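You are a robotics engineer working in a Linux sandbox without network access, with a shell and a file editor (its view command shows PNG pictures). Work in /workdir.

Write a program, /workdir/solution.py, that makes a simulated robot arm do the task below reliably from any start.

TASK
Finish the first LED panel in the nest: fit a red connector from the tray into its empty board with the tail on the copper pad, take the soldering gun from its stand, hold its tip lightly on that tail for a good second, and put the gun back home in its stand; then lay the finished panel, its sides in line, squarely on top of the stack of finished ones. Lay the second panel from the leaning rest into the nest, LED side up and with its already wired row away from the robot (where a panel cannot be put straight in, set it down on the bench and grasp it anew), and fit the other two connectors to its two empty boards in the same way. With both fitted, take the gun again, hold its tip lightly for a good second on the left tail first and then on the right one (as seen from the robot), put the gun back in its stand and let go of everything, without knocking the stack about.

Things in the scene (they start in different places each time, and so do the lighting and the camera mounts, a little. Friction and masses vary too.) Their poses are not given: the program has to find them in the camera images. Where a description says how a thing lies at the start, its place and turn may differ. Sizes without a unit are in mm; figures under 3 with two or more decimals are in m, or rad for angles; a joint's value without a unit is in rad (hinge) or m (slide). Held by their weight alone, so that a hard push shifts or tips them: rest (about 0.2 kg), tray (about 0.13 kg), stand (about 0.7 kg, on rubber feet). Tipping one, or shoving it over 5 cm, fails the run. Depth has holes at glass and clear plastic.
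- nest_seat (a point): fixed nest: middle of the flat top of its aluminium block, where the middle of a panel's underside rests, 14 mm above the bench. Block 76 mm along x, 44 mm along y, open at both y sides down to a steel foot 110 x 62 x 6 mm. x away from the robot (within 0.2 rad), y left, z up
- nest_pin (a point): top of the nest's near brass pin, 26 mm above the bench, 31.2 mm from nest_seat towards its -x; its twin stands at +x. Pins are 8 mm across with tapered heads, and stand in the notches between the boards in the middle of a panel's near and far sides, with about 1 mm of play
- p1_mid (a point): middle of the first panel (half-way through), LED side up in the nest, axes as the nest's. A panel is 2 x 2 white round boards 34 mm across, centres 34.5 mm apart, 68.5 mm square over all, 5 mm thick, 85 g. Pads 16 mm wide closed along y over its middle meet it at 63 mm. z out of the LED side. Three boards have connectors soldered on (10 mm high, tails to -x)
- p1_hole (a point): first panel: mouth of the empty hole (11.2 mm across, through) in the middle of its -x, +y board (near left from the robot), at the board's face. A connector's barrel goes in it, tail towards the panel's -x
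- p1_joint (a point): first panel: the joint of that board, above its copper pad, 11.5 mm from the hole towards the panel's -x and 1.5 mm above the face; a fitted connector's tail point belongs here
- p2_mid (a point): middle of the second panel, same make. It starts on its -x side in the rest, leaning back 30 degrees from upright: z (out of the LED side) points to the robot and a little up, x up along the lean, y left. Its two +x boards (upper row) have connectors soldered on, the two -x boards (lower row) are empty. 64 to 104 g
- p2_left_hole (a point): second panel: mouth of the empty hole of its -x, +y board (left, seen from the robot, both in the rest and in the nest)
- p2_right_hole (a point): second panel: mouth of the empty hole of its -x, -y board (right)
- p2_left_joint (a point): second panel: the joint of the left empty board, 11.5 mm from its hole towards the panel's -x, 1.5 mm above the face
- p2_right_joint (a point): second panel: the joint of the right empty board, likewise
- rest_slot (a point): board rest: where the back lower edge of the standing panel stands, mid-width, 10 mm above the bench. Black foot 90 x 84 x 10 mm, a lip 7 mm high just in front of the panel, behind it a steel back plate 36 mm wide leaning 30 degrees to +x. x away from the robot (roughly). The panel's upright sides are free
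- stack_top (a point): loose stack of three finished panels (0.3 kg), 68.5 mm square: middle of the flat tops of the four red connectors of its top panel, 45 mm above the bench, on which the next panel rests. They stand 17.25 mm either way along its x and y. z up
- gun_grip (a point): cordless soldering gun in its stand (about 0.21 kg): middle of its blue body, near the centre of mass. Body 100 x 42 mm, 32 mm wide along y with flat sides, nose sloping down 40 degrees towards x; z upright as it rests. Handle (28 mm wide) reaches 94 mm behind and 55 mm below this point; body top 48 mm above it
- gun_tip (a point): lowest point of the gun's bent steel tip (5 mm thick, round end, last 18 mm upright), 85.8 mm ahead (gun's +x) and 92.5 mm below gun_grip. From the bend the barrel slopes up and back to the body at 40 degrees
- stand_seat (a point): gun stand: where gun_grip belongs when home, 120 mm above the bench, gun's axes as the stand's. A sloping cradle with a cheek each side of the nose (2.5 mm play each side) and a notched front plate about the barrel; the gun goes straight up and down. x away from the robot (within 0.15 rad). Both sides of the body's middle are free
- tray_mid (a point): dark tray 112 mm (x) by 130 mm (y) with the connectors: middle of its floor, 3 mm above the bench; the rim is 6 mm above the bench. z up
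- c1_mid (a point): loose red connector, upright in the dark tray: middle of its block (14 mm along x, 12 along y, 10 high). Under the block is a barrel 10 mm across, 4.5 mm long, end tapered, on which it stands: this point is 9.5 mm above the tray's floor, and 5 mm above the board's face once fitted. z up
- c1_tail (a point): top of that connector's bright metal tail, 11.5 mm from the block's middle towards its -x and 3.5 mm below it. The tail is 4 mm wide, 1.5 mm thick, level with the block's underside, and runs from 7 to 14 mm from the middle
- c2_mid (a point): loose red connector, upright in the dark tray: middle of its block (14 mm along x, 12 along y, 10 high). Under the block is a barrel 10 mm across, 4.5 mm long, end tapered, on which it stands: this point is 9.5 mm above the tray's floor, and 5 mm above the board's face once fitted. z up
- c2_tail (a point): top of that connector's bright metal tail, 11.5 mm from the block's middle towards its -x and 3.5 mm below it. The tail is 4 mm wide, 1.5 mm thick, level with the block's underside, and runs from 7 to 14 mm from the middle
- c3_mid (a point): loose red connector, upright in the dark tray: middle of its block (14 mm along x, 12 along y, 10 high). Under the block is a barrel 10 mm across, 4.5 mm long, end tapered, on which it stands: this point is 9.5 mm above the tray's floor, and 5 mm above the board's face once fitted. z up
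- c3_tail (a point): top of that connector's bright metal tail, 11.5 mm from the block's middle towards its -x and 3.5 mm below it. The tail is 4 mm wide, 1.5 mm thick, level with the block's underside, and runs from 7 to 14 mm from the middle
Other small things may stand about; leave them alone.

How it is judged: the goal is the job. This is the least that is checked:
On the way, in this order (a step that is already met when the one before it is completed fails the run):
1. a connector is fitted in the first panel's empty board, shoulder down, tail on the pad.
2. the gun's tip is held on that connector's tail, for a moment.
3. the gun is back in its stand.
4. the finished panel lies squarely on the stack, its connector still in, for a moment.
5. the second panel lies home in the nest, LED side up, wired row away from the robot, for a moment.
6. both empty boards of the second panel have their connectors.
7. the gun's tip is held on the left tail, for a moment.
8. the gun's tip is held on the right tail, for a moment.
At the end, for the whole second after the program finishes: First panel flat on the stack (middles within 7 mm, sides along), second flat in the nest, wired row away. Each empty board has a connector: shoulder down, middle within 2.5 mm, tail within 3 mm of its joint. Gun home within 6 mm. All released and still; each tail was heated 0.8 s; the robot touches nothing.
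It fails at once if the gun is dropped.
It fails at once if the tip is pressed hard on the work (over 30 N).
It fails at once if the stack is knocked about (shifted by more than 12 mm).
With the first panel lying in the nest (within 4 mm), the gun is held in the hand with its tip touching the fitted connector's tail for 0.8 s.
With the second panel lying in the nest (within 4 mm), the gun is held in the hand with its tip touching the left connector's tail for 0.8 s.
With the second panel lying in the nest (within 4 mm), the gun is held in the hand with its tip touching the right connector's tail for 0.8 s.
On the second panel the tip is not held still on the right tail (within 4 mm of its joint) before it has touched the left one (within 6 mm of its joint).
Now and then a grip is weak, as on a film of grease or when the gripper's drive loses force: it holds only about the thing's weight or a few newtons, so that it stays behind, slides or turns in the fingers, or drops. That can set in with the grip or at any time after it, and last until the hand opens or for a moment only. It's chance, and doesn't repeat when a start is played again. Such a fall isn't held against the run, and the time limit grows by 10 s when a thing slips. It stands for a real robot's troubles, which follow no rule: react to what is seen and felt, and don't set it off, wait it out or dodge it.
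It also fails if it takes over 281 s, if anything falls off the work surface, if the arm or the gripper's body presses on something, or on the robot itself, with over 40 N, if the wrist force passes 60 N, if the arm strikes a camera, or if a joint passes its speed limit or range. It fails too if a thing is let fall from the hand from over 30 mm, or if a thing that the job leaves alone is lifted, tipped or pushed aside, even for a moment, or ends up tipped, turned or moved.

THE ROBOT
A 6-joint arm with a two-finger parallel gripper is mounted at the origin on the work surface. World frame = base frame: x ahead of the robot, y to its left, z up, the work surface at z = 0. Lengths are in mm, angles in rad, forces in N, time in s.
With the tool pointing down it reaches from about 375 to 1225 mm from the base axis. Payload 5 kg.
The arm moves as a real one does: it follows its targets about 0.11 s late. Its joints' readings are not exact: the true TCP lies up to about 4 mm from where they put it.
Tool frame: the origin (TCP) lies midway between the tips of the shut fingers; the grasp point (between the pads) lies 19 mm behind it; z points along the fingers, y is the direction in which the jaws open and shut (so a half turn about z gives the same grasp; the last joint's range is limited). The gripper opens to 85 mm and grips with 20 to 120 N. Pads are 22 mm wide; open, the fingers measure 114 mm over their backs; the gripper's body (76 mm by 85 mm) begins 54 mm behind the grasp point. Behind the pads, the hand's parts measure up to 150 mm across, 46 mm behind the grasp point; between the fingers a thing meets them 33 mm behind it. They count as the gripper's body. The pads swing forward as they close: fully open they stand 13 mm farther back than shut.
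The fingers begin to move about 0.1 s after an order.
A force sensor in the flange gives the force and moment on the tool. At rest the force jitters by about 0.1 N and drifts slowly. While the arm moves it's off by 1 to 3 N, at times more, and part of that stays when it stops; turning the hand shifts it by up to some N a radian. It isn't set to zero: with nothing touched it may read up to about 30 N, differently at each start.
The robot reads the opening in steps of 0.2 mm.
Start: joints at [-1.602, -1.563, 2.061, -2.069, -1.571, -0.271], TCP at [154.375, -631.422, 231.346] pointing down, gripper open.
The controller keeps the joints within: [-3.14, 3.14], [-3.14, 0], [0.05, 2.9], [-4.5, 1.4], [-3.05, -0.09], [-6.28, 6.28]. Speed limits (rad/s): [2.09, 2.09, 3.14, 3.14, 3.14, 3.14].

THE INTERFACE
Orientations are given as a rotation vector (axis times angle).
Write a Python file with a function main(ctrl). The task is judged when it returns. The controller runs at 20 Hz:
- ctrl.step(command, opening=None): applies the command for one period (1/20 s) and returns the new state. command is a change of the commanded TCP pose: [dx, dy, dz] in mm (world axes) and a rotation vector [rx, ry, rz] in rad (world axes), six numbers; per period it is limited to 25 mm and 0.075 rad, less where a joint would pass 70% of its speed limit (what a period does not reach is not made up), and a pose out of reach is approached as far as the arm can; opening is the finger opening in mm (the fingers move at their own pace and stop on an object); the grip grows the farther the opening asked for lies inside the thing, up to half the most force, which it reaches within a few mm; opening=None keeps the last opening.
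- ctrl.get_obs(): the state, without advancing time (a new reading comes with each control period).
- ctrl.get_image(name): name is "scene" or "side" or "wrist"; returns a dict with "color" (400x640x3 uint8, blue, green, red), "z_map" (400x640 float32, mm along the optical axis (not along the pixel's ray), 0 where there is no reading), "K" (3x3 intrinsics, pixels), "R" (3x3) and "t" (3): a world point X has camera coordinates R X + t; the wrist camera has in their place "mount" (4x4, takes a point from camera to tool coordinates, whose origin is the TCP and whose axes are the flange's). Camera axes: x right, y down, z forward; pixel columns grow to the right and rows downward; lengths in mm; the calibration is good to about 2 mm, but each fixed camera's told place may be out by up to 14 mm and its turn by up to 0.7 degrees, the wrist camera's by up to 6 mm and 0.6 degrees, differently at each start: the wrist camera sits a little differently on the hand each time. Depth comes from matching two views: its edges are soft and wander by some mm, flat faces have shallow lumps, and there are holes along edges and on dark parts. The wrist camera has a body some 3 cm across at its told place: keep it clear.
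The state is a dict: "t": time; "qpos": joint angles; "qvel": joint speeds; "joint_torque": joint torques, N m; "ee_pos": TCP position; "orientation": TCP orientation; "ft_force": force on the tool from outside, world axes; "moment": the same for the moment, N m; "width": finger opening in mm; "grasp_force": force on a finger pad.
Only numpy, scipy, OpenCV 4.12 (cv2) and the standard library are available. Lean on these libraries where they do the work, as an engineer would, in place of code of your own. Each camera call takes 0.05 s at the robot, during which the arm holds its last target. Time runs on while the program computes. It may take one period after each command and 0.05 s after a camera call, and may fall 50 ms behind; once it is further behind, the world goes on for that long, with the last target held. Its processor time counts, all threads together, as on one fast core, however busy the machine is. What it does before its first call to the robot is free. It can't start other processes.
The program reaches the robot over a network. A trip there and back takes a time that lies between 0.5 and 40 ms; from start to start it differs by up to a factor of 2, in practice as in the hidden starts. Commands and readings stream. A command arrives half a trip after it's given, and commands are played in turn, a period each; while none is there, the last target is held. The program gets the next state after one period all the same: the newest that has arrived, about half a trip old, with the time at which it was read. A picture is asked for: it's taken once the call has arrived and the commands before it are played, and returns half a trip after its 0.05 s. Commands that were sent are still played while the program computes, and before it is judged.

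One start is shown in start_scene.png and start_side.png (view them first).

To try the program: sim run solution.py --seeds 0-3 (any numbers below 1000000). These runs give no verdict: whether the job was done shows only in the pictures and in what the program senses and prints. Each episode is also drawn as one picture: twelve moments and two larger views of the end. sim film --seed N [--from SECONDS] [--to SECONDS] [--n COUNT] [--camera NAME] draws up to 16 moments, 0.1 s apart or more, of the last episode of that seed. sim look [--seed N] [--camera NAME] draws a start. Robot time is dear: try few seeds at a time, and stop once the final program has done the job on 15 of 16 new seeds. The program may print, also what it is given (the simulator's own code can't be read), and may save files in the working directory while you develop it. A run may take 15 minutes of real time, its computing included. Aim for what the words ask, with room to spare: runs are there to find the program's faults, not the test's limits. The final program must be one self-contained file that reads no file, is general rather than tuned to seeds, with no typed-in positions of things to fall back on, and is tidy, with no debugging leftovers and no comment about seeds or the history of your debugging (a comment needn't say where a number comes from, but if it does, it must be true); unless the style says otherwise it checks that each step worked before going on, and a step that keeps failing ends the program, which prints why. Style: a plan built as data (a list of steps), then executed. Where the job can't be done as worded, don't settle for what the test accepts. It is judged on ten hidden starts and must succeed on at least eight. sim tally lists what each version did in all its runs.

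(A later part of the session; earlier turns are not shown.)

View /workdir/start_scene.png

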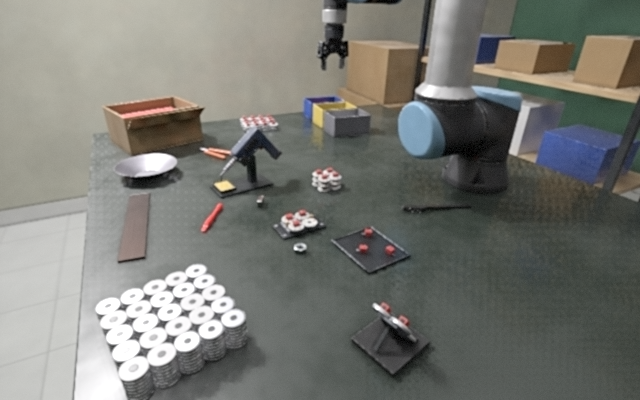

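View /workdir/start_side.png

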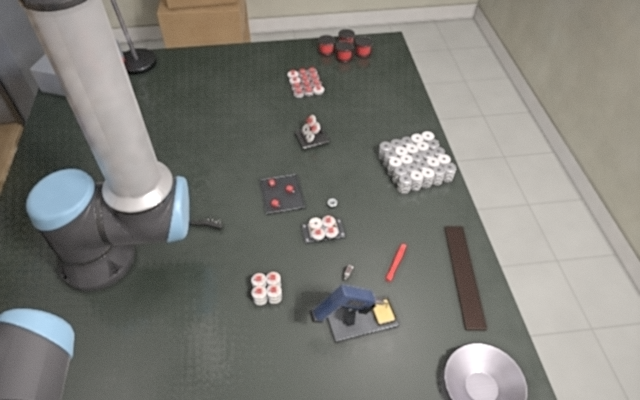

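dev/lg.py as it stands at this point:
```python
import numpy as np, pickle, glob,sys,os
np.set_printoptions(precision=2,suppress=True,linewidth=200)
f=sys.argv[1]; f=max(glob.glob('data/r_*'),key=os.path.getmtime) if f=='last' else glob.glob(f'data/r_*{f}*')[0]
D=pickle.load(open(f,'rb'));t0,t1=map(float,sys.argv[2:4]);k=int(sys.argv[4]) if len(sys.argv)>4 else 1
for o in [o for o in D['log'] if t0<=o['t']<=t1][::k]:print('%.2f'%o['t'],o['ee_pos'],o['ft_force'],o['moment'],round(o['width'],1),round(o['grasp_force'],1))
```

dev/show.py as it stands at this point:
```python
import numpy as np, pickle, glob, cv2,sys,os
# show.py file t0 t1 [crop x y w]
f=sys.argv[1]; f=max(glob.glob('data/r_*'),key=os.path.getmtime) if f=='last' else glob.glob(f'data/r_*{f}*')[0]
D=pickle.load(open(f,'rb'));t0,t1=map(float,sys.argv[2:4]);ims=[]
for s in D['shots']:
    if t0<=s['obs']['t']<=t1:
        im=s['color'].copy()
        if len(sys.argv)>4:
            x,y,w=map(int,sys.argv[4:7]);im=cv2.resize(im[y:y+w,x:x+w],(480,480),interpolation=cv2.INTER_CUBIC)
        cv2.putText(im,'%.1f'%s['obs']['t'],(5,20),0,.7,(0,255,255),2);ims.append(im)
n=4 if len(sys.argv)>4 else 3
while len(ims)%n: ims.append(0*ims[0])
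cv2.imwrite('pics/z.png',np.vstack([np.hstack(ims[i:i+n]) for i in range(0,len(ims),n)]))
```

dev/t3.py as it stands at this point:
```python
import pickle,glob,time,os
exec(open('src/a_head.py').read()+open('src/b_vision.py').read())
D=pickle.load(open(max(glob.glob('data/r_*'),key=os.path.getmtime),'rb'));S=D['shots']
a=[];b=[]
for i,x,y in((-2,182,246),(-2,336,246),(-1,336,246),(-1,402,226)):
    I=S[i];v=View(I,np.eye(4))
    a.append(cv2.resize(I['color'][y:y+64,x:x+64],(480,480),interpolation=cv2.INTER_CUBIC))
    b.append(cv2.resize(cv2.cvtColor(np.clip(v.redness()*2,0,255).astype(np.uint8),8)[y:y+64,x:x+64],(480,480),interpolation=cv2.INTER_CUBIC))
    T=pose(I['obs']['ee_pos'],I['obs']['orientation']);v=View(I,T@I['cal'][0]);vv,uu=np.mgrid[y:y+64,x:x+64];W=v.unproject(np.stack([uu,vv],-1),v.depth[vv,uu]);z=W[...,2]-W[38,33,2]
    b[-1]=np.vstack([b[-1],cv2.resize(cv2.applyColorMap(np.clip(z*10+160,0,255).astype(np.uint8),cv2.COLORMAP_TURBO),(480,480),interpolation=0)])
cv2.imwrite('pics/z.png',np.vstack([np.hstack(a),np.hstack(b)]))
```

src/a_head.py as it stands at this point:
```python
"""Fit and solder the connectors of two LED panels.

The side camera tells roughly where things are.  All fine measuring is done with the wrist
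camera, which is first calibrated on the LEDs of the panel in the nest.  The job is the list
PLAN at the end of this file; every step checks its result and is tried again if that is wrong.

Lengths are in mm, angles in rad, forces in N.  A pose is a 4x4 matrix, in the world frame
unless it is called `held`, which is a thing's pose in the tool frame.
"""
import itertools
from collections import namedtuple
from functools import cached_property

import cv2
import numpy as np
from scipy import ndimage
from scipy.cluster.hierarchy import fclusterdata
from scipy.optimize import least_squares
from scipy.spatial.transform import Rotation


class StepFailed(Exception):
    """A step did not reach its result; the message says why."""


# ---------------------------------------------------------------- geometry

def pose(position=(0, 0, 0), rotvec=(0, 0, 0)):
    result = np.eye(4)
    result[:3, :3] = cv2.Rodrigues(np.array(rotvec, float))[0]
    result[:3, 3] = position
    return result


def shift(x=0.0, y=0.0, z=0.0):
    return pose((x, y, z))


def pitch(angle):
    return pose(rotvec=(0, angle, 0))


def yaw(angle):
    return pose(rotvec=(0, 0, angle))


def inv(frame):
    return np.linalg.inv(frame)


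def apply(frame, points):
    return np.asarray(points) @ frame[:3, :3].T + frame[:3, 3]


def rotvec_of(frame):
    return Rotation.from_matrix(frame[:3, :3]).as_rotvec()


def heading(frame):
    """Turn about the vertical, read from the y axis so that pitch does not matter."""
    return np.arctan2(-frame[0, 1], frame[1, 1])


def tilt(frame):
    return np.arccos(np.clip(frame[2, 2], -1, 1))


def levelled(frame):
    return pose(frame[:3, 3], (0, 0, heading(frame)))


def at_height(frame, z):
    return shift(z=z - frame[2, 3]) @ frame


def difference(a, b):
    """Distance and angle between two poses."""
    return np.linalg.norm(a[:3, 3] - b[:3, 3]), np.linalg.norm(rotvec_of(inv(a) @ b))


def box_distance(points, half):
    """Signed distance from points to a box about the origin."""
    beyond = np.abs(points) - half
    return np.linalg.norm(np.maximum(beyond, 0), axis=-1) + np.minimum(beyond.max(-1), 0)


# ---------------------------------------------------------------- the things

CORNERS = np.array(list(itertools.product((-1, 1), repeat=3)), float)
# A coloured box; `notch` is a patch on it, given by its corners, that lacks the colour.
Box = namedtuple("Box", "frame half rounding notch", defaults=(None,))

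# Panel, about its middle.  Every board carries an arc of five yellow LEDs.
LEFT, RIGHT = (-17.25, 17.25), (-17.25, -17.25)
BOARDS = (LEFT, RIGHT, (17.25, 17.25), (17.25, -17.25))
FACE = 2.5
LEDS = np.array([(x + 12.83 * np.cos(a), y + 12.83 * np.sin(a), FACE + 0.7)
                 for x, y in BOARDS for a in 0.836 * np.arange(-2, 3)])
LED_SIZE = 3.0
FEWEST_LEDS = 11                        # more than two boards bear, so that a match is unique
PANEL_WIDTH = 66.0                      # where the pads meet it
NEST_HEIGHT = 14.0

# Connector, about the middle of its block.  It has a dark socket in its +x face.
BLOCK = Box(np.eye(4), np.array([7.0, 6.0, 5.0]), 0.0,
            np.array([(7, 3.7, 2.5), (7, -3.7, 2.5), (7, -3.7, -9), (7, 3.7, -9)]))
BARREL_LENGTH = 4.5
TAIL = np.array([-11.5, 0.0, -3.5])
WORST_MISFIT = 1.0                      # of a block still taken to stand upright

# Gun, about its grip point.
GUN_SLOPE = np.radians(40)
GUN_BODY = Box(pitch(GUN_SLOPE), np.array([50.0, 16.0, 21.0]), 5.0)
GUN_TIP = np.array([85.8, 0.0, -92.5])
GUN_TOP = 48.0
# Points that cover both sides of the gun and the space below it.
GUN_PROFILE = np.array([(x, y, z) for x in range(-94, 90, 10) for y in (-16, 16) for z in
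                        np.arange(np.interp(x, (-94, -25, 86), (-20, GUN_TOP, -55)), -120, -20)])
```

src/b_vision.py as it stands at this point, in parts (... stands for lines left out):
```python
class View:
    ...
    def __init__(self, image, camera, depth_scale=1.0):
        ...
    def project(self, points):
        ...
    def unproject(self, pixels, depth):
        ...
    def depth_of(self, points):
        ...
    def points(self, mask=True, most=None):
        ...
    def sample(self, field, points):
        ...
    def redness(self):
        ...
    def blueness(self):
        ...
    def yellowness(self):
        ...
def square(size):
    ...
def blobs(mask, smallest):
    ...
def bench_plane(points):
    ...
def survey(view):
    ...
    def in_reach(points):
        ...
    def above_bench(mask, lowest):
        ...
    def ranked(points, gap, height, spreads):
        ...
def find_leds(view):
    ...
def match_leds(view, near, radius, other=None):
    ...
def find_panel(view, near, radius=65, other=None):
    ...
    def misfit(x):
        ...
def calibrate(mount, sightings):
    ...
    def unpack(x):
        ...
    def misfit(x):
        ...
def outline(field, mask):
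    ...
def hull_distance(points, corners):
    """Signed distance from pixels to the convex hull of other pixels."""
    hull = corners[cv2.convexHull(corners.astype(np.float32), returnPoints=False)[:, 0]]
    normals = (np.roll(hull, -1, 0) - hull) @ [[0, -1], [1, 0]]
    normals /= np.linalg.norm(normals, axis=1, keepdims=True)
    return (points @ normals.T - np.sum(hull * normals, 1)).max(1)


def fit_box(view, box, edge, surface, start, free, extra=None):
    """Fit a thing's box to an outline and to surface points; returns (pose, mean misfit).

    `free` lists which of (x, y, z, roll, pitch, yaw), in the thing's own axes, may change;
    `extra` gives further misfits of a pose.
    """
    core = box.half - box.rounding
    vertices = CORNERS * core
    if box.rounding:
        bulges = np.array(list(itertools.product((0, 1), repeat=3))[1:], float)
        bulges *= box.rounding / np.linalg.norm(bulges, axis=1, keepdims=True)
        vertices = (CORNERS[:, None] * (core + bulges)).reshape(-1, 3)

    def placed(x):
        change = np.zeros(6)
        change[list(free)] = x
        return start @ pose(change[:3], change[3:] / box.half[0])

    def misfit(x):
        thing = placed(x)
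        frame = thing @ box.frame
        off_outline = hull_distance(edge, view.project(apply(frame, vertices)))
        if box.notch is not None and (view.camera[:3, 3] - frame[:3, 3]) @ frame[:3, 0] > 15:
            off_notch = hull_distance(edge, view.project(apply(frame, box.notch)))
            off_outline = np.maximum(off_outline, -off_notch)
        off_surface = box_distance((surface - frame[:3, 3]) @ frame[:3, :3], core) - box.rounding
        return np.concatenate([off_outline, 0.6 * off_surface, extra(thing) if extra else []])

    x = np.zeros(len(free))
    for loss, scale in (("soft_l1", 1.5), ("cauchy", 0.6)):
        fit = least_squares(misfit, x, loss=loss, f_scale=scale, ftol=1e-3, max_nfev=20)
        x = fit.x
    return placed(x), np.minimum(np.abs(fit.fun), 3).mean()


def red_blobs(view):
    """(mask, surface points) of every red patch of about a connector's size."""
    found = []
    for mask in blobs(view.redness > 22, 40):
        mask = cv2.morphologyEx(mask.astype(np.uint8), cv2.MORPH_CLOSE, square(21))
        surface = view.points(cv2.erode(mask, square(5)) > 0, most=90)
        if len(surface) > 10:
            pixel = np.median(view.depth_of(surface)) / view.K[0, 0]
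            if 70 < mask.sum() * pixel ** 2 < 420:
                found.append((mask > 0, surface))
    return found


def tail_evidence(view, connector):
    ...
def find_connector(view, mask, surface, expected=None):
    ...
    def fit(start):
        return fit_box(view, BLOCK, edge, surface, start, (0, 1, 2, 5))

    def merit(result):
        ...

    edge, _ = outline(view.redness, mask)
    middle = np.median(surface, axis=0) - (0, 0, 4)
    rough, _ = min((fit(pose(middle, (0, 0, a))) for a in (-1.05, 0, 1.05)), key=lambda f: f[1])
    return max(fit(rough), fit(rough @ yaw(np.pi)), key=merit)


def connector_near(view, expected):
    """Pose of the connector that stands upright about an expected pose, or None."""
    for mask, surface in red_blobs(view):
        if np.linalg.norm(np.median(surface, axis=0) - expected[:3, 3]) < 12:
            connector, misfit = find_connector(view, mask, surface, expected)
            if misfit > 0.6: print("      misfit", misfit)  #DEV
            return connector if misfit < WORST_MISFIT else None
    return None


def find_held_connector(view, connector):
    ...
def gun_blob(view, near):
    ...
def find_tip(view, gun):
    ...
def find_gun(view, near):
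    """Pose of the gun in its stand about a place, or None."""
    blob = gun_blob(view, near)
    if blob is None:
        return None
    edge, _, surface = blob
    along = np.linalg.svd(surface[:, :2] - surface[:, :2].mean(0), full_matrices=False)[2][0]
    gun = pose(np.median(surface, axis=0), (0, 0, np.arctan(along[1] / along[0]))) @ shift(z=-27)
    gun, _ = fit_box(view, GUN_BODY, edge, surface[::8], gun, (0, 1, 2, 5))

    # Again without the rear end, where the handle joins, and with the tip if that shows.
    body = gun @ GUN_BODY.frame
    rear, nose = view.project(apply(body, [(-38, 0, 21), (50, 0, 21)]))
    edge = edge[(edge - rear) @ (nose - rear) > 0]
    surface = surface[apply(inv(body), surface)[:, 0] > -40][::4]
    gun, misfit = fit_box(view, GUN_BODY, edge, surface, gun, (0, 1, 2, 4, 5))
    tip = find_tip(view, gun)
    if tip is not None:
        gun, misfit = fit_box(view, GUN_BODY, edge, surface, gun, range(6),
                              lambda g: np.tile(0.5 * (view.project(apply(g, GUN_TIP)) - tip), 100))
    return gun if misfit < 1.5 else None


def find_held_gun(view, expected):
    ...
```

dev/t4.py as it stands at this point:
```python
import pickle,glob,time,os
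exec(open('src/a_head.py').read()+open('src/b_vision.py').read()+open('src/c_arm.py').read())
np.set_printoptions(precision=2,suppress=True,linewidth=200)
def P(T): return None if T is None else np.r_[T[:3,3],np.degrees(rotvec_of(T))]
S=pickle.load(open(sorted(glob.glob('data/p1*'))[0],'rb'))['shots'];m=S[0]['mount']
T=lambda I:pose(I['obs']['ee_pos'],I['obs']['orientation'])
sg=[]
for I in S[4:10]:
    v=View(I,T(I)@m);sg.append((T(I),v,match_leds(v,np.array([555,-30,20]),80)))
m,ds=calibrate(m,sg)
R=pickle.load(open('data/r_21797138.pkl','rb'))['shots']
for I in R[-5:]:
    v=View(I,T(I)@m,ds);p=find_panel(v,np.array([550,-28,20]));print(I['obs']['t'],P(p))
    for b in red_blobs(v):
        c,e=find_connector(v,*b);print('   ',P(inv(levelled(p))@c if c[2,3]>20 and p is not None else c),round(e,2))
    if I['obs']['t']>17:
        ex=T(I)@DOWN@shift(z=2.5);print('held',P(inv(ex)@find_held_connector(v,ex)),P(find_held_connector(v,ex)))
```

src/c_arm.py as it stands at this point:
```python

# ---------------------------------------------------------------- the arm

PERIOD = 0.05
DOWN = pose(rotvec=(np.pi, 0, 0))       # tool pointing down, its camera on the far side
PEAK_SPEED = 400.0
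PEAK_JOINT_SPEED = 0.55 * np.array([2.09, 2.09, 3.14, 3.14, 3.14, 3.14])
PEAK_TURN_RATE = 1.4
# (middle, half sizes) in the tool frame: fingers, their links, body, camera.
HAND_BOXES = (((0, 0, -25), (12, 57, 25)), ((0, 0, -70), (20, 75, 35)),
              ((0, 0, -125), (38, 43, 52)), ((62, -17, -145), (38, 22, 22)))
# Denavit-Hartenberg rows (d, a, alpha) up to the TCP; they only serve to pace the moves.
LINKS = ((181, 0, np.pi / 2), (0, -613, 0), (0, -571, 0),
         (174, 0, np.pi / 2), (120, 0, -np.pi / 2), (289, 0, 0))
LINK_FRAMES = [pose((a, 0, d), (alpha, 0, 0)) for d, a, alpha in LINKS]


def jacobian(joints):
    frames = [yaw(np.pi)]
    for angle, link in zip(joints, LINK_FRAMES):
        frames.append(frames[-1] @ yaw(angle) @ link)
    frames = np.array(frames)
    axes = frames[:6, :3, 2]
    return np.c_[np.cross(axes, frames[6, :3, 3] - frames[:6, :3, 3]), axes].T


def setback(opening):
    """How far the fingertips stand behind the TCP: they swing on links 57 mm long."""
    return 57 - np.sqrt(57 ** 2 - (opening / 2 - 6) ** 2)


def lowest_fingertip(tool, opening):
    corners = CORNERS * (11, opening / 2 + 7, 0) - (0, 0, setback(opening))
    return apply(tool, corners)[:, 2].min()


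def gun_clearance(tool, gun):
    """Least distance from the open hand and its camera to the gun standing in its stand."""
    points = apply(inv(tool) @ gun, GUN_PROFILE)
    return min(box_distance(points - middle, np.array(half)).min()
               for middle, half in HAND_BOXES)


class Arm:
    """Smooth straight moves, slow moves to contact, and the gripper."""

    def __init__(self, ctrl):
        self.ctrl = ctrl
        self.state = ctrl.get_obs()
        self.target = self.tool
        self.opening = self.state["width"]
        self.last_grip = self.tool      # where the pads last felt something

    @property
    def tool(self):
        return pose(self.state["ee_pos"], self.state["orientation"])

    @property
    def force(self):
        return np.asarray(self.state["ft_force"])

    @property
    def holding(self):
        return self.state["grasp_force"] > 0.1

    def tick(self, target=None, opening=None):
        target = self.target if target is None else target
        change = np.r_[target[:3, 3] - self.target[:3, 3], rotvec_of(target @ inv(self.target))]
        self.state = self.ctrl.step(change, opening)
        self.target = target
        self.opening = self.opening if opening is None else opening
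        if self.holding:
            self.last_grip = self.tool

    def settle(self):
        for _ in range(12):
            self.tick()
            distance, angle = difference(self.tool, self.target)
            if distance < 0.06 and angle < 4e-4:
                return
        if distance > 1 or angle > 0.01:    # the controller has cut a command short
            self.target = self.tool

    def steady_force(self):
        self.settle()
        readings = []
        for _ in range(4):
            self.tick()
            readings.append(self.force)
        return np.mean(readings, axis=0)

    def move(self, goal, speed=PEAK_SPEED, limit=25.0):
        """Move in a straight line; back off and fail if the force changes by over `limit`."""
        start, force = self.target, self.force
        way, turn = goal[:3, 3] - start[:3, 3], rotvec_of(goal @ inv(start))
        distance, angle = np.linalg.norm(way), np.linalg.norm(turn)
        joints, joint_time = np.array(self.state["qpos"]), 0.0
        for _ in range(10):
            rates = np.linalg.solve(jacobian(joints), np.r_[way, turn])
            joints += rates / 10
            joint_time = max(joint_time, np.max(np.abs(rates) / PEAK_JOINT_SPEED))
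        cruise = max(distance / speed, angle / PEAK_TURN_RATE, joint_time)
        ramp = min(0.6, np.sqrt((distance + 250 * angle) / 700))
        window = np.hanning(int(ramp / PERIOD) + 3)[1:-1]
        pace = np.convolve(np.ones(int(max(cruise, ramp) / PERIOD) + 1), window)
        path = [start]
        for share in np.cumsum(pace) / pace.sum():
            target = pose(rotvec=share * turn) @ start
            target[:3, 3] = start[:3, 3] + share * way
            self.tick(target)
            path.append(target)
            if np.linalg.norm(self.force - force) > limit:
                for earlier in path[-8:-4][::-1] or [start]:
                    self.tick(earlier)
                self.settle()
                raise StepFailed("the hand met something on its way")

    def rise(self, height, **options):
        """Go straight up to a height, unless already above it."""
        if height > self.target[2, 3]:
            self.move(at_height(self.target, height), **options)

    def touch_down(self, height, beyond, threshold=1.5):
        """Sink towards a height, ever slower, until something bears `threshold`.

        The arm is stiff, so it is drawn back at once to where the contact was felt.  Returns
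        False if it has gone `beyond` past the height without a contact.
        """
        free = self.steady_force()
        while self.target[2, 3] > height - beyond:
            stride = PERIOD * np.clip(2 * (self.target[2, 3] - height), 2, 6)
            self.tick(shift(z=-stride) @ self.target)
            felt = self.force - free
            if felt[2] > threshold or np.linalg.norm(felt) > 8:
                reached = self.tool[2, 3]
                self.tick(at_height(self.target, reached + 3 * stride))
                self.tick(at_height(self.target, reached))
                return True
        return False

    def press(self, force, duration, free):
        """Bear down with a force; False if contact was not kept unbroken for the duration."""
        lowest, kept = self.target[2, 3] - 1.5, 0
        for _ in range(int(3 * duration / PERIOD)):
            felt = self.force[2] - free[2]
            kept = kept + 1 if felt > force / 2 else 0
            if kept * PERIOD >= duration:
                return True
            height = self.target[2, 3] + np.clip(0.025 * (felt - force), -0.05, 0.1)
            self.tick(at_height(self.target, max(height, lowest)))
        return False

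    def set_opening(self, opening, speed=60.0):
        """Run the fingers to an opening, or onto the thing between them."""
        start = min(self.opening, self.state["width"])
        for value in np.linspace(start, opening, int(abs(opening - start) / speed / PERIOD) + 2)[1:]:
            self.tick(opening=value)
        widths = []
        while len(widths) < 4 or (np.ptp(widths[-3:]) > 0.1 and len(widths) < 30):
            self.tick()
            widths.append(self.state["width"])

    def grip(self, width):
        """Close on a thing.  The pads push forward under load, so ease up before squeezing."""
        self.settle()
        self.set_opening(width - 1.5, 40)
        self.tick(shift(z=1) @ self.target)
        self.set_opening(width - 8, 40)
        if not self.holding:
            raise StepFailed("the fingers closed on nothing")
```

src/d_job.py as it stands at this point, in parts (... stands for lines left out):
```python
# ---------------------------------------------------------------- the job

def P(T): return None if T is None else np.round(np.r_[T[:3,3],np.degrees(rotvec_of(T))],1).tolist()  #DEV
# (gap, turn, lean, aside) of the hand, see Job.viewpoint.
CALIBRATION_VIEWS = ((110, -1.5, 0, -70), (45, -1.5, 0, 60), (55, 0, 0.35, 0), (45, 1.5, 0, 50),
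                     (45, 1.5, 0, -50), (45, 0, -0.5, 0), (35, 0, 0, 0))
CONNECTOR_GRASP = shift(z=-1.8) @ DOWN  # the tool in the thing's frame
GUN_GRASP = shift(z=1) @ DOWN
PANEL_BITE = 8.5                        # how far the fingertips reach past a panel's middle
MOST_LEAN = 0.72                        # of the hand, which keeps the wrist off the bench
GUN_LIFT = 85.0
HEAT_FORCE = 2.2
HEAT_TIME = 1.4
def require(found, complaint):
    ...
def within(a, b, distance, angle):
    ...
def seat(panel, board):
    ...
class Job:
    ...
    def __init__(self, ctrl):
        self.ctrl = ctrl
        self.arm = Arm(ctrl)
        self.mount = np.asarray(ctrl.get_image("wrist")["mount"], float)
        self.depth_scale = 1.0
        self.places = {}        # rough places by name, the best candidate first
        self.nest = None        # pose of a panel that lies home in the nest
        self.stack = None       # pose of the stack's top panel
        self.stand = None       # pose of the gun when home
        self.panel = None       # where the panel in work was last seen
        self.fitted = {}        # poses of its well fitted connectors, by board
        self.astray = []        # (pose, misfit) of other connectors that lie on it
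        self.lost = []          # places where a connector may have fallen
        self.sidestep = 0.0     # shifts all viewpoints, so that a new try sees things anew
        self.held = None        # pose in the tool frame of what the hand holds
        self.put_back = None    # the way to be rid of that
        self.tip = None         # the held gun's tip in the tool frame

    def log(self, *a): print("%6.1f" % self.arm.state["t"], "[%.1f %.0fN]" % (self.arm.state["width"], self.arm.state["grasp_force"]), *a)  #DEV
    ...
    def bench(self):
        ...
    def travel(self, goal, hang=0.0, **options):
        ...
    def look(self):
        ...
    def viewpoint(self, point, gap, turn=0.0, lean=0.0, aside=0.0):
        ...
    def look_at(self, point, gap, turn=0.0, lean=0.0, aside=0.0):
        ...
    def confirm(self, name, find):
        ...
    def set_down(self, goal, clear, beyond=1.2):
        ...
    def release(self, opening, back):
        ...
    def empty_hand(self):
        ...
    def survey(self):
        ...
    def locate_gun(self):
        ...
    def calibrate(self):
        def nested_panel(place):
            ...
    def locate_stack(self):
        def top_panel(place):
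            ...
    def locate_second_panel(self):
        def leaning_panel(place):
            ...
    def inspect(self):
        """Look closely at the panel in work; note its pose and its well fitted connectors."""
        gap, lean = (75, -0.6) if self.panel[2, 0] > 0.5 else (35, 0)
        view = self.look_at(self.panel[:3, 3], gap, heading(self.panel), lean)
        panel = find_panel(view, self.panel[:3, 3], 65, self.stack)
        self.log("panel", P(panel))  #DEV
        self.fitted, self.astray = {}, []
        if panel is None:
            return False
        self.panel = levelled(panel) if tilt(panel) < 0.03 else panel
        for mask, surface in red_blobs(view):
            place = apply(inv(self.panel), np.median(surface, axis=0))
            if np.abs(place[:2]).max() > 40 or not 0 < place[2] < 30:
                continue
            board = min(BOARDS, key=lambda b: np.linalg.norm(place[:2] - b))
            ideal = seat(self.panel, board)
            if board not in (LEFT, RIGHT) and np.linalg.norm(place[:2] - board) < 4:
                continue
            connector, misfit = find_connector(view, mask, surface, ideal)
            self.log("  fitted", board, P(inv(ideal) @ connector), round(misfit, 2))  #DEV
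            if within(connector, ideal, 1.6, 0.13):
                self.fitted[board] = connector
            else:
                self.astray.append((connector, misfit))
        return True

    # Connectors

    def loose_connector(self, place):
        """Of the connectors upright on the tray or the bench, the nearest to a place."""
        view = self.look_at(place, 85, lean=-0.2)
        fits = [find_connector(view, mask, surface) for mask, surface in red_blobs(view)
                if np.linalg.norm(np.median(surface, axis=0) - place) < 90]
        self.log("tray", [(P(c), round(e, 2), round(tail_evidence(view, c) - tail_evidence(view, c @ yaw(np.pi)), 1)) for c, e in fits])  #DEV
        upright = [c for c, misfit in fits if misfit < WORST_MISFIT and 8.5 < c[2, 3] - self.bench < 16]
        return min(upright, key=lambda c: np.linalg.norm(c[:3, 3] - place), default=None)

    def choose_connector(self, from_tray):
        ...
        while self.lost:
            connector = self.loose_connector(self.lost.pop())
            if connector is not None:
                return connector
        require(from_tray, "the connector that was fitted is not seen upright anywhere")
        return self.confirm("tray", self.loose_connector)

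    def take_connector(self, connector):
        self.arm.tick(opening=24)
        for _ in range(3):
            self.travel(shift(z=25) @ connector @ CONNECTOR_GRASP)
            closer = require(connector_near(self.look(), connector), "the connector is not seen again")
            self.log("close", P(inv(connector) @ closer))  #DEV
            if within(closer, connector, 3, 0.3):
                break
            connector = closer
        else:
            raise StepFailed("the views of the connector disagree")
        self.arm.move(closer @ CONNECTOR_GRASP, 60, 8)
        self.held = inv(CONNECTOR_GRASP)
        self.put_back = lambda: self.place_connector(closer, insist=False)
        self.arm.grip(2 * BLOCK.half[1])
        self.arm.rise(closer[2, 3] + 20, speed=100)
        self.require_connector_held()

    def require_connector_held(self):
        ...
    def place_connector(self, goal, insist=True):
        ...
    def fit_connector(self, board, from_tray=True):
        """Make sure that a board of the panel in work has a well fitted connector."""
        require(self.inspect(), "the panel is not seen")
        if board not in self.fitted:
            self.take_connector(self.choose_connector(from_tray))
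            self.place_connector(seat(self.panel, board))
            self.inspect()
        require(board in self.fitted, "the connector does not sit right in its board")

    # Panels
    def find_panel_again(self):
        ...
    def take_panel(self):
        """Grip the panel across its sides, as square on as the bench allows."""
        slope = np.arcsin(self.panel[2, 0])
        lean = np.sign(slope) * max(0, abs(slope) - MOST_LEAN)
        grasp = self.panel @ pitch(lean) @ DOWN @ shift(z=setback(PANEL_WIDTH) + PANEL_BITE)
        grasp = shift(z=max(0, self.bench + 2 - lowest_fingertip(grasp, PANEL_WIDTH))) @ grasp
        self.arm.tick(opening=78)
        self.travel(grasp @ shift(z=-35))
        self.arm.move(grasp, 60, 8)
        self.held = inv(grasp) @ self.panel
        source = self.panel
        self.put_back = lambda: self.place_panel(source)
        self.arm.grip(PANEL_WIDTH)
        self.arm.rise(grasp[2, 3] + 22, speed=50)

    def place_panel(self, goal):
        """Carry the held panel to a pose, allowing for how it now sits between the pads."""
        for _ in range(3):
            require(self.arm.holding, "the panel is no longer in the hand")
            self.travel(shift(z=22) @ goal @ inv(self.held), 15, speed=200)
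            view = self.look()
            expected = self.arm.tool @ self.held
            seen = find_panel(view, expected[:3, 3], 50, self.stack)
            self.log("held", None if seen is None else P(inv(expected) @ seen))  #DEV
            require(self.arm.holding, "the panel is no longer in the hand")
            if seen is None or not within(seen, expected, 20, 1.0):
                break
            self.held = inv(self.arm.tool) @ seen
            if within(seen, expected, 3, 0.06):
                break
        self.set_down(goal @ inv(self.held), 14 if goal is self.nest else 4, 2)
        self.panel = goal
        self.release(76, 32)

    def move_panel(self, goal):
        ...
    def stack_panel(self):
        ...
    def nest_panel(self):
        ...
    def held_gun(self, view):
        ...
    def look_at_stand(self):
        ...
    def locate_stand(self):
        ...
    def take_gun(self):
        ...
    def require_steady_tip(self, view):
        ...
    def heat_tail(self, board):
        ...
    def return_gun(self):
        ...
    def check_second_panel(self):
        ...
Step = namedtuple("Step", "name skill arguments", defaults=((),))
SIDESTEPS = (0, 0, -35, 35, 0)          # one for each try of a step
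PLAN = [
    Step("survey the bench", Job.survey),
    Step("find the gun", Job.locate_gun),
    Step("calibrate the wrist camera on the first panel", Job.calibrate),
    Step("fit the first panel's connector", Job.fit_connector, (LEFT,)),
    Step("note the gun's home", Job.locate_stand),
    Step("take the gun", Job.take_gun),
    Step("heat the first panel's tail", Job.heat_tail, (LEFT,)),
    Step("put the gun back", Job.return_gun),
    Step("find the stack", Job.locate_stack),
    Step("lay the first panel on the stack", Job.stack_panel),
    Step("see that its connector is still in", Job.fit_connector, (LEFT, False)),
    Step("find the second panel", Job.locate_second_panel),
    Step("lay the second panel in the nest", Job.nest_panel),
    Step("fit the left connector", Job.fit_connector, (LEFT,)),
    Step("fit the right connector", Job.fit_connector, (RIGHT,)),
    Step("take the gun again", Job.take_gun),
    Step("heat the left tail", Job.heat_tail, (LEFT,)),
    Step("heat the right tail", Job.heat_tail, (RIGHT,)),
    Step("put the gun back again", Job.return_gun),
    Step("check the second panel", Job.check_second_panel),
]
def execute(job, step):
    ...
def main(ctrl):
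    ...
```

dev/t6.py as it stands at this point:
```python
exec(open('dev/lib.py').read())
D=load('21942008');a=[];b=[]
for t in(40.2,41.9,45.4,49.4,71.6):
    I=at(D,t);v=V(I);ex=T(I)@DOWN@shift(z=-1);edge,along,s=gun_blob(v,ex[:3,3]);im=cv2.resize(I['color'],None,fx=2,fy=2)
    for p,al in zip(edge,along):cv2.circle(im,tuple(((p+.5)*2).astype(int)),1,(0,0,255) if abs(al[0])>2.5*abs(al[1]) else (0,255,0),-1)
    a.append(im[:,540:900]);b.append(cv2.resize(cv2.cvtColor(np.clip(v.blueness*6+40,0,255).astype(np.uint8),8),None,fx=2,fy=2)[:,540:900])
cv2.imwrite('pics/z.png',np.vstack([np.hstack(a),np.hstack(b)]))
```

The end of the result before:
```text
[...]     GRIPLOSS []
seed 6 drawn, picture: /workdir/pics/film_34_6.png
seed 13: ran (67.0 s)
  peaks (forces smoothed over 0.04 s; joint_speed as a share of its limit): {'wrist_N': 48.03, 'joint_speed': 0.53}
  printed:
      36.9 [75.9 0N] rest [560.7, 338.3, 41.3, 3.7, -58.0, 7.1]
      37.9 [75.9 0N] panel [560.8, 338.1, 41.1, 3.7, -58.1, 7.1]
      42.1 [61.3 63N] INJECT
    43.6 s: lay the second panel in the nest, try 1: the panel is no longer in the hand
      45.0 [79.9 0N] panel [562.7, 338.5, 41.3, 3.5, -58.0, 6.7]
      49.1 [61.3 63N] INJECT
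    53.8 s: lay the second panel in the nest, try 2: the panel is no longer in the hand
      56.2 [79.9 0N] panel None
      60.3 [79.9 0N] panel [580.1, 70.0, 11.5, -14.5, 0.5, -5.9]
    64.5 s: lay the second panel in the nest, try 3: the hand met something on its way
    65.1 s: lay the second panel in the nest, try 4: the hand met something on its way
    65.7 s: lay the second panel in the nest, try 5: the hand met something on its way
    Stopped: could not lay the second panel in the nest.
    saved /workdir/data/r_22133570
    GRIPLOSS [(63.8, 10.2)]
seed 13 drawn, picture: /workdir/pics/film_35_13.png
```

```bash
cd /workdir; python3 dev/lg.py 22133570 62.4 65.2 2; python3 dev/show.py 22133570 60 61; cp pics/z.png pics/z1.png; python3 dev/show.py 22136543 62.5 64.5; python3 -c "
import cv2,numpy as np
a=cv2.imread('pics/z1.png')[:,:640];b=cv2.imread('pics/z.png')
cv2.imwrite('pics/z.png',np.vstack([cv2.resize(a,None,fx=2,fy=2),np.hstack([cv2.resize(b[60:260,220:420],(640,640),interpolation=2),cv2.resize(b[140:340,920:1120],(640,640),interpolation=2)])]))"
```

View /workdir/pics/z.png

```text
62.42 [579.77  66.14   6.13] [-1.68 26.9   9.11] [ 0.57  0.22 -0.78] 77.9 0.0
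62.52 [579.78  66.14   6.14] [-1.53 26.88  9.09] [ 0.57  0.21 -0.78] 76.4 0.0
62.62 [579.78  66.14   6.14] [-1.65 26.61  9.18] [ 0.57  0.21 -0.79] 72.6 0.0
62.73 [579.78  66.15   6.14] [-1.68 27.39  9.38] [ 0.73  0.21 -0.79] 68.8 0.2
62.83 [579.82  66.16   6.17] [-1.62 27.   10.17] [ 0.47  0.21 -0.78] 65.0 0.7
62.92 [579.89  66.13   6.23] [-1.78 27.16 11.07] [ 0.51  0.29 -0.8 ] 64.6 1.4
63.02 [579.88  66.13   6.23] [-1.85 27.04 10.82] [ 0.5   0.28 -0.8 ] 64.6 1.4
63.12 [579.79  66.15   6.71] [-1.68 26.8   8.53] [ 0.62  0.19 -0.79] 64.6 0.8
63.23 [579.79  66.15   7.08] [-2.29 27.66 10.57] [ 0.61  0.37 -0.84] 61.7 12.2
63.33 [580.06  66.15   7.39] [-3.9  29.94 20.16] [ 0.43  0.95 -1.  ] 59.1 35.7
63.42 [580.41  66.1    7.67] [-3.2  24.88 33.02] [-1.41  0.26 -0.9 ] 58.6 38.2
63.52 [581.37  65.81   8.54] [-7.56 25.   38.36] [-1.22  1.53 -1.07] 58.4 35.0
63.62 [581.49  65.79   8.66] [-6.25 24.78 37.11] [-1.17  1.13 -1.  ] 58.4 36.2
63.73 [581.38  65.8    8.94] [-4.24 23.58 37.02] [-1.81  0.74 -0.88] 58.4 21.2
63.83 [581.15  65.95  11.03] [-1.08 27.33  9.41] [ 0.54  0.06 -0.78] 57.9 0.6
63.92 [580.17  66.14  12.72] [-1.78 27.62 10.65] [ 0.48  0.17 -0.78] 57.9 0.0
64.03 [580.89  66.09   9.45] [-9.62 30.07 51.95] [-0.33  2.46 -1.17] 57.9 21.4
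64.12 [582.04  65.94   9.32] [-8.76 29.65 54.58] [-0.65  2.26 -1.18] 57.9 22.1
64.22 [582.19  65.92   9.32] [-9.13 29.62 54.43] [-0.68  2.34 -1.2 ] 57.9 22.1
64.33 [582.19  65.93   9.32] [-9.13 29.85 54.38] [-0.7   2.33 -1.2 ] 57.9 22.0
64.42 [582.19  65.92   9.33] [-9.14 29.8  54.2 ] [-0.69  2.33 -1.2 ] 57.9 22.0
64.53 [582.19  65.92   9.33] [-9.08 29.84 54.17] [-0.69  2.33 -1.2 ] 57.9 22.0
64.62 [582.17  65.92   9.41] [-7.79 28.91 50.53] [-0.65  1.92 -1.12] 57.9 20.4
64.72 [581.36  65.96  11.01] [-0.82 26.86  9.1 ] [ 0.55 -0.01 -0.75] 57.9 0.6
64.83 [580.28  66.15  14.39] [-1.53 27.18 12.1 ] [ 0.43  0.17 -0.78] 57.9 0.0
64.92 [580.61  66.13   9.57] [-10.57  31.57  51.26] [ 0.02  2.8  -1.18] 57.9 21.5
65.03 [581.96  65.95   9.31] [-8.37 29.94 54.8 ] [-0.6   2.36 -1.19] 57.9 22.6
65.12 [582.18  65.93   9.32] [-8.71 29.72 54.75] [-0.63  2.37 -1.2 ] 57.9 22.5
```

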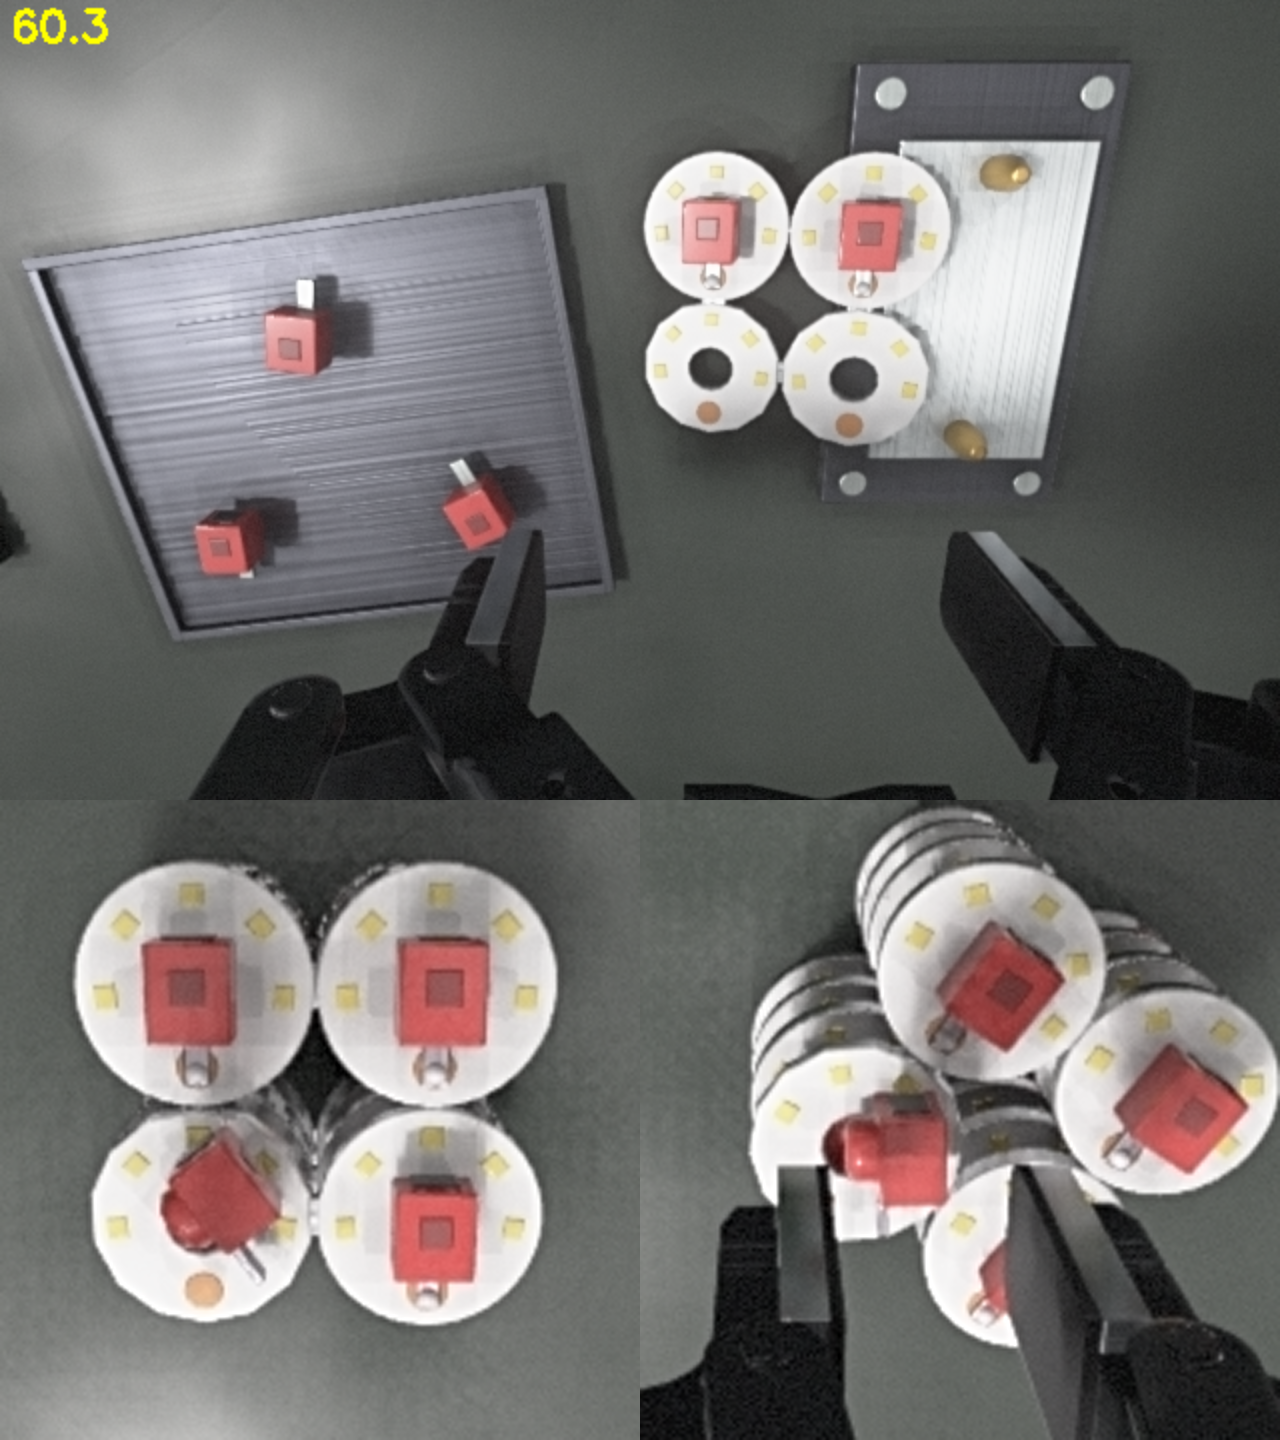

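```bash
cd /workdir; python3 - <<'E'
exec(open('dev/ed.py').read())
sub('src/a_head.py',("BARREL_LENGTH = 4.5\n","BARREL_LENGTH = 4.5\nBARREL = Box(shift(z=-5), np.array([5.0, 5.0, BARREL_LENGTH]), 3.5)\n"),
("WORST_MISFIT = 1.0                      # of a block still taken to stand upright","WORST_MISFIT = 1.0                      # of a red patch that is still taken for a connector"))
sub('src/b_vision.py',
(("def fit_box(","def red_blobs"),'''def box_vertices(box):
    """Points whose convex hull is the box, in the frame of the thing it belongs to."""
    bulges = np.array(list(itertools.product((0, 1), repeat=3))[1:], float)
    bulges *= box.rounding / np.linalg.norm(bulges, axis=1, keepdims=True)
    points = (CORNERS[:, None] * (box.half - box.rounding + bulges)).reshape(-1, 3)
    return apply(box.frame, np.unique(points, axis=0))


def fit_boxes(view, boxes, edge, surface, start, free, extra=None):
    """Fit a thing's boxes to an outline and to surface points; returns (pose, mean misfit).

    `free` lists which of (x, y, z, roll, pitch, yaw), in the thing's own axes, may change;
    `extra` gives further misfits of a pose.
    """
    vertices = [box_vertices(box) for box in boxes]

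    def placed(x):
        change = np.zeros(6)
        change[list(free)] = x
        return start @ pose(change[:3], change[3:] / boxes[0].half[0])

    def distances(thing, box, corners):
        frame = thing @ box.frame
        off_outline = hull_distance(edge, view.project(apply(thing, corners)))
        if box.notch is not None and (view.camera[:3, 3] - frame[:3, 3]) @ frame[:3, 0] > 15:
            off_notch = hull_distance(edge, view.project(apply(frame, box.notch)))
            off_outline = np.maximum(off_outline, -off_notch)
        off_core = box_distance((surface - frame[:3, 3]) @ frame[:3, :3], box.half - box.rounding)
        return np.concatenate([off_outline, 0.6 * (off_core - box.rounding)])

    def misfit(x):
        thing = placed(x)
        nearest = np.min([distances(thing, *part) for part in zip(boxes, vertices)], axis=0)
        return np.concatenate([nearest, extra(thing) if extra else []])

    x = np.zeros(len(free))
    for loss, scale in (("soft_l1", 1.5), ("cauchy", 0.6)):
        fit = least_squares(misfit, x, loss=loss, f_scale=scale, ftol=1e-3, max_nfev=20)
        x = fit.x
    return placed(x), np.minimum(np.abs(fit.fun), 3).mean()


'''),("fit_box(view, BLOCK,","fit_boxes(view, [BLOCK],"),("fit_box(view, GUN_BODY,","fit_boxes(view, [GUN_BODY],"),
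("def connector_near(",'''def find_stray_connector(view, mask, surface):
    """Pose of a connector that may lie in any way, and how badly it fits.

    Unless it stands upright, the tail may be on either side.
    """
    upright = find_connector(view, mask, surface)
    edge, _ = outline(view.redness, mask)
    middle = np.median(surface, axis=0) - (0, 0, 5)
    boxes = [BLOCK._replace(notch=None), BARREL]
    starts = [pose(middle, (0, 0, turn * np.pi / 3)) @ lie
              for lie, turns in ((pitch(np.pi / 2), 6), (pitch(np.pi / 2) @ yaw(np.pi / 2), 6),
                                 (pitch(np.pi), 3), (pitch(0), 3))
              for turn in range(turns)]
    other = min((fit_boxes(view, boxes, edge, surface, start, range(6)) for start in starts),
                key=lambda f: f[1])
    print("      stray", P(upright[0]), round(upright[1], 2), "|", P(other[0]), np.round(other[0][:3, 2], 2), round(other[1], 2))  #DEV
    return other if tilt(other[0]) > TOPPLED and other[1] < upright[1] - 0.1 else upright


def connector_near('''))
sub('src/a_head.py',("WORST_MISFIT =","TOPPLED = 0.2                           # tilt from which it no longer counts as upright\nWORST_MISFIT ="))
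sub('src/c_arm.py',
(("            if np.linalg.norm(self.force - force) > limit:","                self.settle()\n                raise"),'''            if np.linalg.norm(self.force - force) > limit:
                # Retrace the way, but never downwards: that could press on the bench.
                lowest = self.tool[2, 3]
                for earlier in path[-8:-4][::-1] or [start]:
                    self.tick(at_height(earlier, max(earlier[2, 3], lowest)))
'''),
(("    def grip(self","        if not self.holding"),'''    def grip(self, width, squeeze=8.0):
        """Close on a thing, easing up as the pads push forward under the growing load."""
        free = self.steady_force()
        self.set_opening(width - 1.5, 40)
        self.tick(self.target @ shift(z=-1))
        self.set_opening(width - squeeze, 40)
        for _ in range(15):
            if self.force[2] - free[2] < 4:
                break
            self.tick(self.target @ shift(z=-0.2))
'''))
sub('src/d_job.py',
("# (pose, misfit) of other connectors that lie on it","# (view, mask, surface) of other connectors that lie on it"),
("self.astray.append((connector, misfit))","self.astray.append((view, mask, surface))"),
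("        self.sidestep = 0.0","        self.spare = None       # middle of the first connector taken: a free spot in the tray\n        self.sidestep = 0.0"),
(("    def loose_connector","    def take_connector"),'''    def loose_connector(self, place, radius=90):
        """Of the connectors on the tray, the bench or the bare nest, the nearest to a place."""
        view = self.look_at(place, 85, lean=-0.2)
        patches = [(np.median(surface, axis=0), mask, surface) for mask, surface in red_blobs(view)]
        for middle, mask, surface in sorted(patches, key=lambda p: np.linalg.norm(p[0] - place)):
            on_panel = any(np.abs(apply(inv(panel), middle)[:2]).max() < 34
                           for panel in (self.panel, self.stack) if panel is not None)
            if on_panel or middle[2] > self.bench + 35 or np.linalg.norm(middle - place) > radius:
                continue
            connector, misfit = find_connector(view, mask, surface)
            self.log("tray", P(connector), round(misfit, 2), round(tail_evidence(view, connector) - tail_evidence(view, connector @ yaw(np.pi)), 1))  #DEV
            if misfit > 0.7 or abs(connector[2, 3] - self.bench - STANDING_IN_TRAY) > 1.8:
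                connector, misfit = find_stray_connector(view, mask, surface)
            if misfit < WORST_MISFIT:
                return connector
        return None

    def choose_connector(self, from_tray):
        """One that lies wrongly on the panel, else one that was lost, else one from the tray."""
        if self.astray:
            connector, misfit = find_stray_connector(*self.astray[0])
            require(misfit < WORST_MISFIT, "something red on the panel cannot be made out")
            return connector
        while self.lost:
            connector = self.loose_connector(self.lost[-1], 120)
            if connector is not None:
                return connector
            self.lost.pop()
        require(from_tray, "the connector that was fitted is not seen anywhere")
        return self.confirm("tray", self.loose_connector)

    def shift_connector(self, grasp, width, drop):
        """Pinch a connector with the tool at `grasp`, and let it go with the tool at `drop`."""
        self.arm.tick(opening=width + 9)
        self.travel(shift(z=25) @ grasp, 8)
        self.arm.move(shift(z=4) @ grasp, 60, 8)
        if self.arm.touch_down(grasp[2, 3], 0):
            self.arm.tick(shift(z=1) @ self.arm.target)
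        self.arm.grip(width, 4)
        self.arm.rise(grasp[2, 3] + 35, speed=100)
        self.travel(shift(z=35) @ drop, 8)
        self.require_connector_held()
        self.lost.append(self.spare)
        self.arm.move(shift(z=5) @ drop, 60, 8)
        self.arm.touch_down(drop[2, 3], 2)
        self.arm.tick(shift(z=0.3) @ self.arm.target)
        self.release(width + 9, 30)

    def stand_up(self, connector):
        """Bring a toppled connector to the tray's free spot and stand it on its barrel.

        Pinched from 45 degrees, a half turn of the hand swaps its far side with its upper side.
        """
        for _ in range(5):
            if tilt(connector) < TOPPLED:
                return connector
            # A level frame whose x points to the connector's top, if that lies sideways.
            sideways = abs(connector[2, 2]) < 0.8
            frame = pose(connector[:3, 3], (0, 0, np.arctan2(connector[1, 2], connector[0, 2])))
            frame = frame if sideways else levelled(connector)
            on_side = abs(connector[2, 1]) > 0.7
            floor = self.spare[2] - BLOCK.half[2] - BARREL_LENGTH
            if within(frame, pose(self.spare), 12, 0.5) and connector[2, 2] < 0.5:
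                self.log("tumble")  #DEV
                corner = pitch(np.pi / 4) @ DOWN @ shift(z=-1.2)
                grasp = frame @ corner @ shift(-3.2) @ yaw(np.pi)
                grasp = shift(z=floor + 1.5 - lowest_fingertip(grasp, 12)) @ grasp
                self.shift_connector(grasp, 14 if on_side else 12, pose(self.spare) @ corner @ shift(3.2))
            else:
                self.log("relocate")  #DEV
                across = yaw(np.pi / 2 * on_side) @ CONNECTOR_GRASP
                self.shift_connector(frame @ across, 14.5 if on_side else 12,
                                     pose(self.spare) @ shift(z=-3) @ across)
            connector = require(self.loose_connector(self.spare, 25), "the connector rolled away")
        raise StepFailed("the connector does not stand up")

'''),
("        self.arm.move(closer @ CONNECTOR_GRASP, 60, 8)\n","        if self.spare is None:\n            self.spare = closer[:3, 3]\n        self.arm.move(closer @ CONNECTOR_GRASP, 60, 8)\n"),
("self.take_connector(self.choose_connector(from_tray))","self.take_connector(self.stand_up(self.choose_connector(from_tray)))"),
('''"the connector does not sit right in its board")\n''','''"the connector does not sit right in its board")\n        self.lost.clear()\n'''),
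('''        grasp = shift(z=max(0, self.bench + 2 - lowest_fingertip(grasp, PANEL_WIDTH))) @ grasp
''','''        too_low = max(0, self.bench + 1.6 - lowest_fingertip(grasp, PANEL_WIDTH))
        grasp = grasp @ shift(z=too_low / grasp[2, 2])
'''),
("        self.arm.grip(PANEL_WIDTH)\n","        self.arm.grip(PANEL_WIDTH, 5 if too_low > 4 else 8)     # the very tips splay if squeezed hard\n"),
("            self.travel(shift(z=22) @ goal @ inv(self.held), 15, speed=200)\n","            self.travel(shift(z=22) @ goal @ inv(self.held), 20 * (self.arm.target @ self.held)[2, 0] - 3, speed=200)\n"),
("CONNECTOR_GRASP = ","STANDING_IN_TRAY = 12.5                 # a connector's middle above the bench\nCONNECTOR_GRASP = "),
)
E
cat > dev/t13.py <<'E'
exec(open('dev/lib.py').read())
for f,ts in(('22136543',(62.6,64.2,68.9,72.1,19.2)),('22111967',(31.7,19.5)),('22068509',(19.3,))):
  D=load(f)
  for t in ts:
    v=V(at(D,t));print(t)
    for b in red_blobs(v):
        m=np.median(b[1],0)
        if np.linalg.norm(m[:2]-v.camera[:2,3])<(90 if t>30 else 50) and (t<60 or np.linalg.norm(m[:2]-[425,-178])<15):t0=time.time();find_stray_connector(v,*b)
print(time.time()-t0)
E
python3 dev/t13.py
```

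```text
62.6
      stray [ 424.76 -177.99   57.54    0.      0.     32.37] 0.77 | [ 424.68 -178.97   55.75   47.94   84.62  -41.15] [ 0.55 -0.83 -0.08] 0.47
64.2
      stray [ 424.54 -177.68   57.97    0.      0.    -56.55] 1.11 | [ 425.4  -179.54   56.31   41.64   82.57  -47.61] [ 0.54 -0.84  0.02] 0.85
68.9
      stray [ 425.38 -178.44   57.82    0.      0.     32.77] 0.79 | [ 424.94 -178.87   57.06   76.23   30.28   20.2 ] [ 0.55 -0.82  0.15] 0.69
72.1
      stray [ 425.21 -178.76   57.61   -0.     -0.   -145.1 ] 0.67 | [ 425.42 -179.1    56.69   86.3    26.36   28.  ] [ 0.57 -0.82  0.02] 0.41
19.2
      stray [550.6  112.23  13.7    0.     0.   -62.31] 0.38 | [550.62 112.15  13.78  -2.92   4.72 118.27] [-0.    0.08  1.  ] 0.24
      stray [512.06 149.78  13.36   0.     0.   121.14] 0.37 | [ 511.83  149.93   10.06 -152.72   87.61   -7.78] [ 0.11  0.01 -0.99] 0.3
31.7
      stray [589.95   6.91  25.08   0.     0.    -6.21] 0.34 | [589.86   6.93  25.05   1.09   0.99  -5.49] [ 0.02 -0.02  1.  ] 0.28
      stray [593.46  41.45  25.06   0.     0.    -5.94] 0.36 | [593.24  41.43  25.09   1.56   1.76  -5.22] [ 0.03 -0.03  1.  ] 0.32
      stray [558.96  45.2   24.84   0.     0.   -29.53] 0.34 | [558.63  45.36  24.93  10.93  -5.64 148.75] [ 0.12 -0.11  0.99] 0.54
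      stray [555.67  10.22  24.78   0.     0.    -5.44] 0.39 | [555.04  10.33  25.33  -0.47  13.97  -7.42] [ 0.24 -0.01  0.97] 0.48
19.5
      stray [583.58 188.01  13.97   0.     0.   164.82] 0.45 | [584.15 187.87  13.91  -5.02  -5.4  -13.29] [-0.08  0.1   0.99] 0.28
      stray [ 533.42  152.06   13.8    -0.     -0.   -158.12] 0.29 | [533.41 152.03  13.69   1.16  -1.5   21.79] [-0.02 -0.02  1.  ] 0.26
      stray [531.42 220.06  13.55   0.     0.    -5.43] 0.42 | [531.39 220.01  13.54   2.25  -2.63  -5.03] [-0.05 -0.04  1.  ] 0.36
19.3
      stray [ 496.61  171.55   13.73   -0.     -0.   -116.72] 0.46 | [496.76 171.31  13.81  -7.8    0.76  63.03] [-0.06  0.12  0.99] 0.25
      stray [449.2  203.7   13.51   0.     0.   118.35] 0.36 | [449.12 203.68  13.36   1.17   5.31 117.87] [0.05 0.06 1.  ] 0.22
0.888390302658081
```

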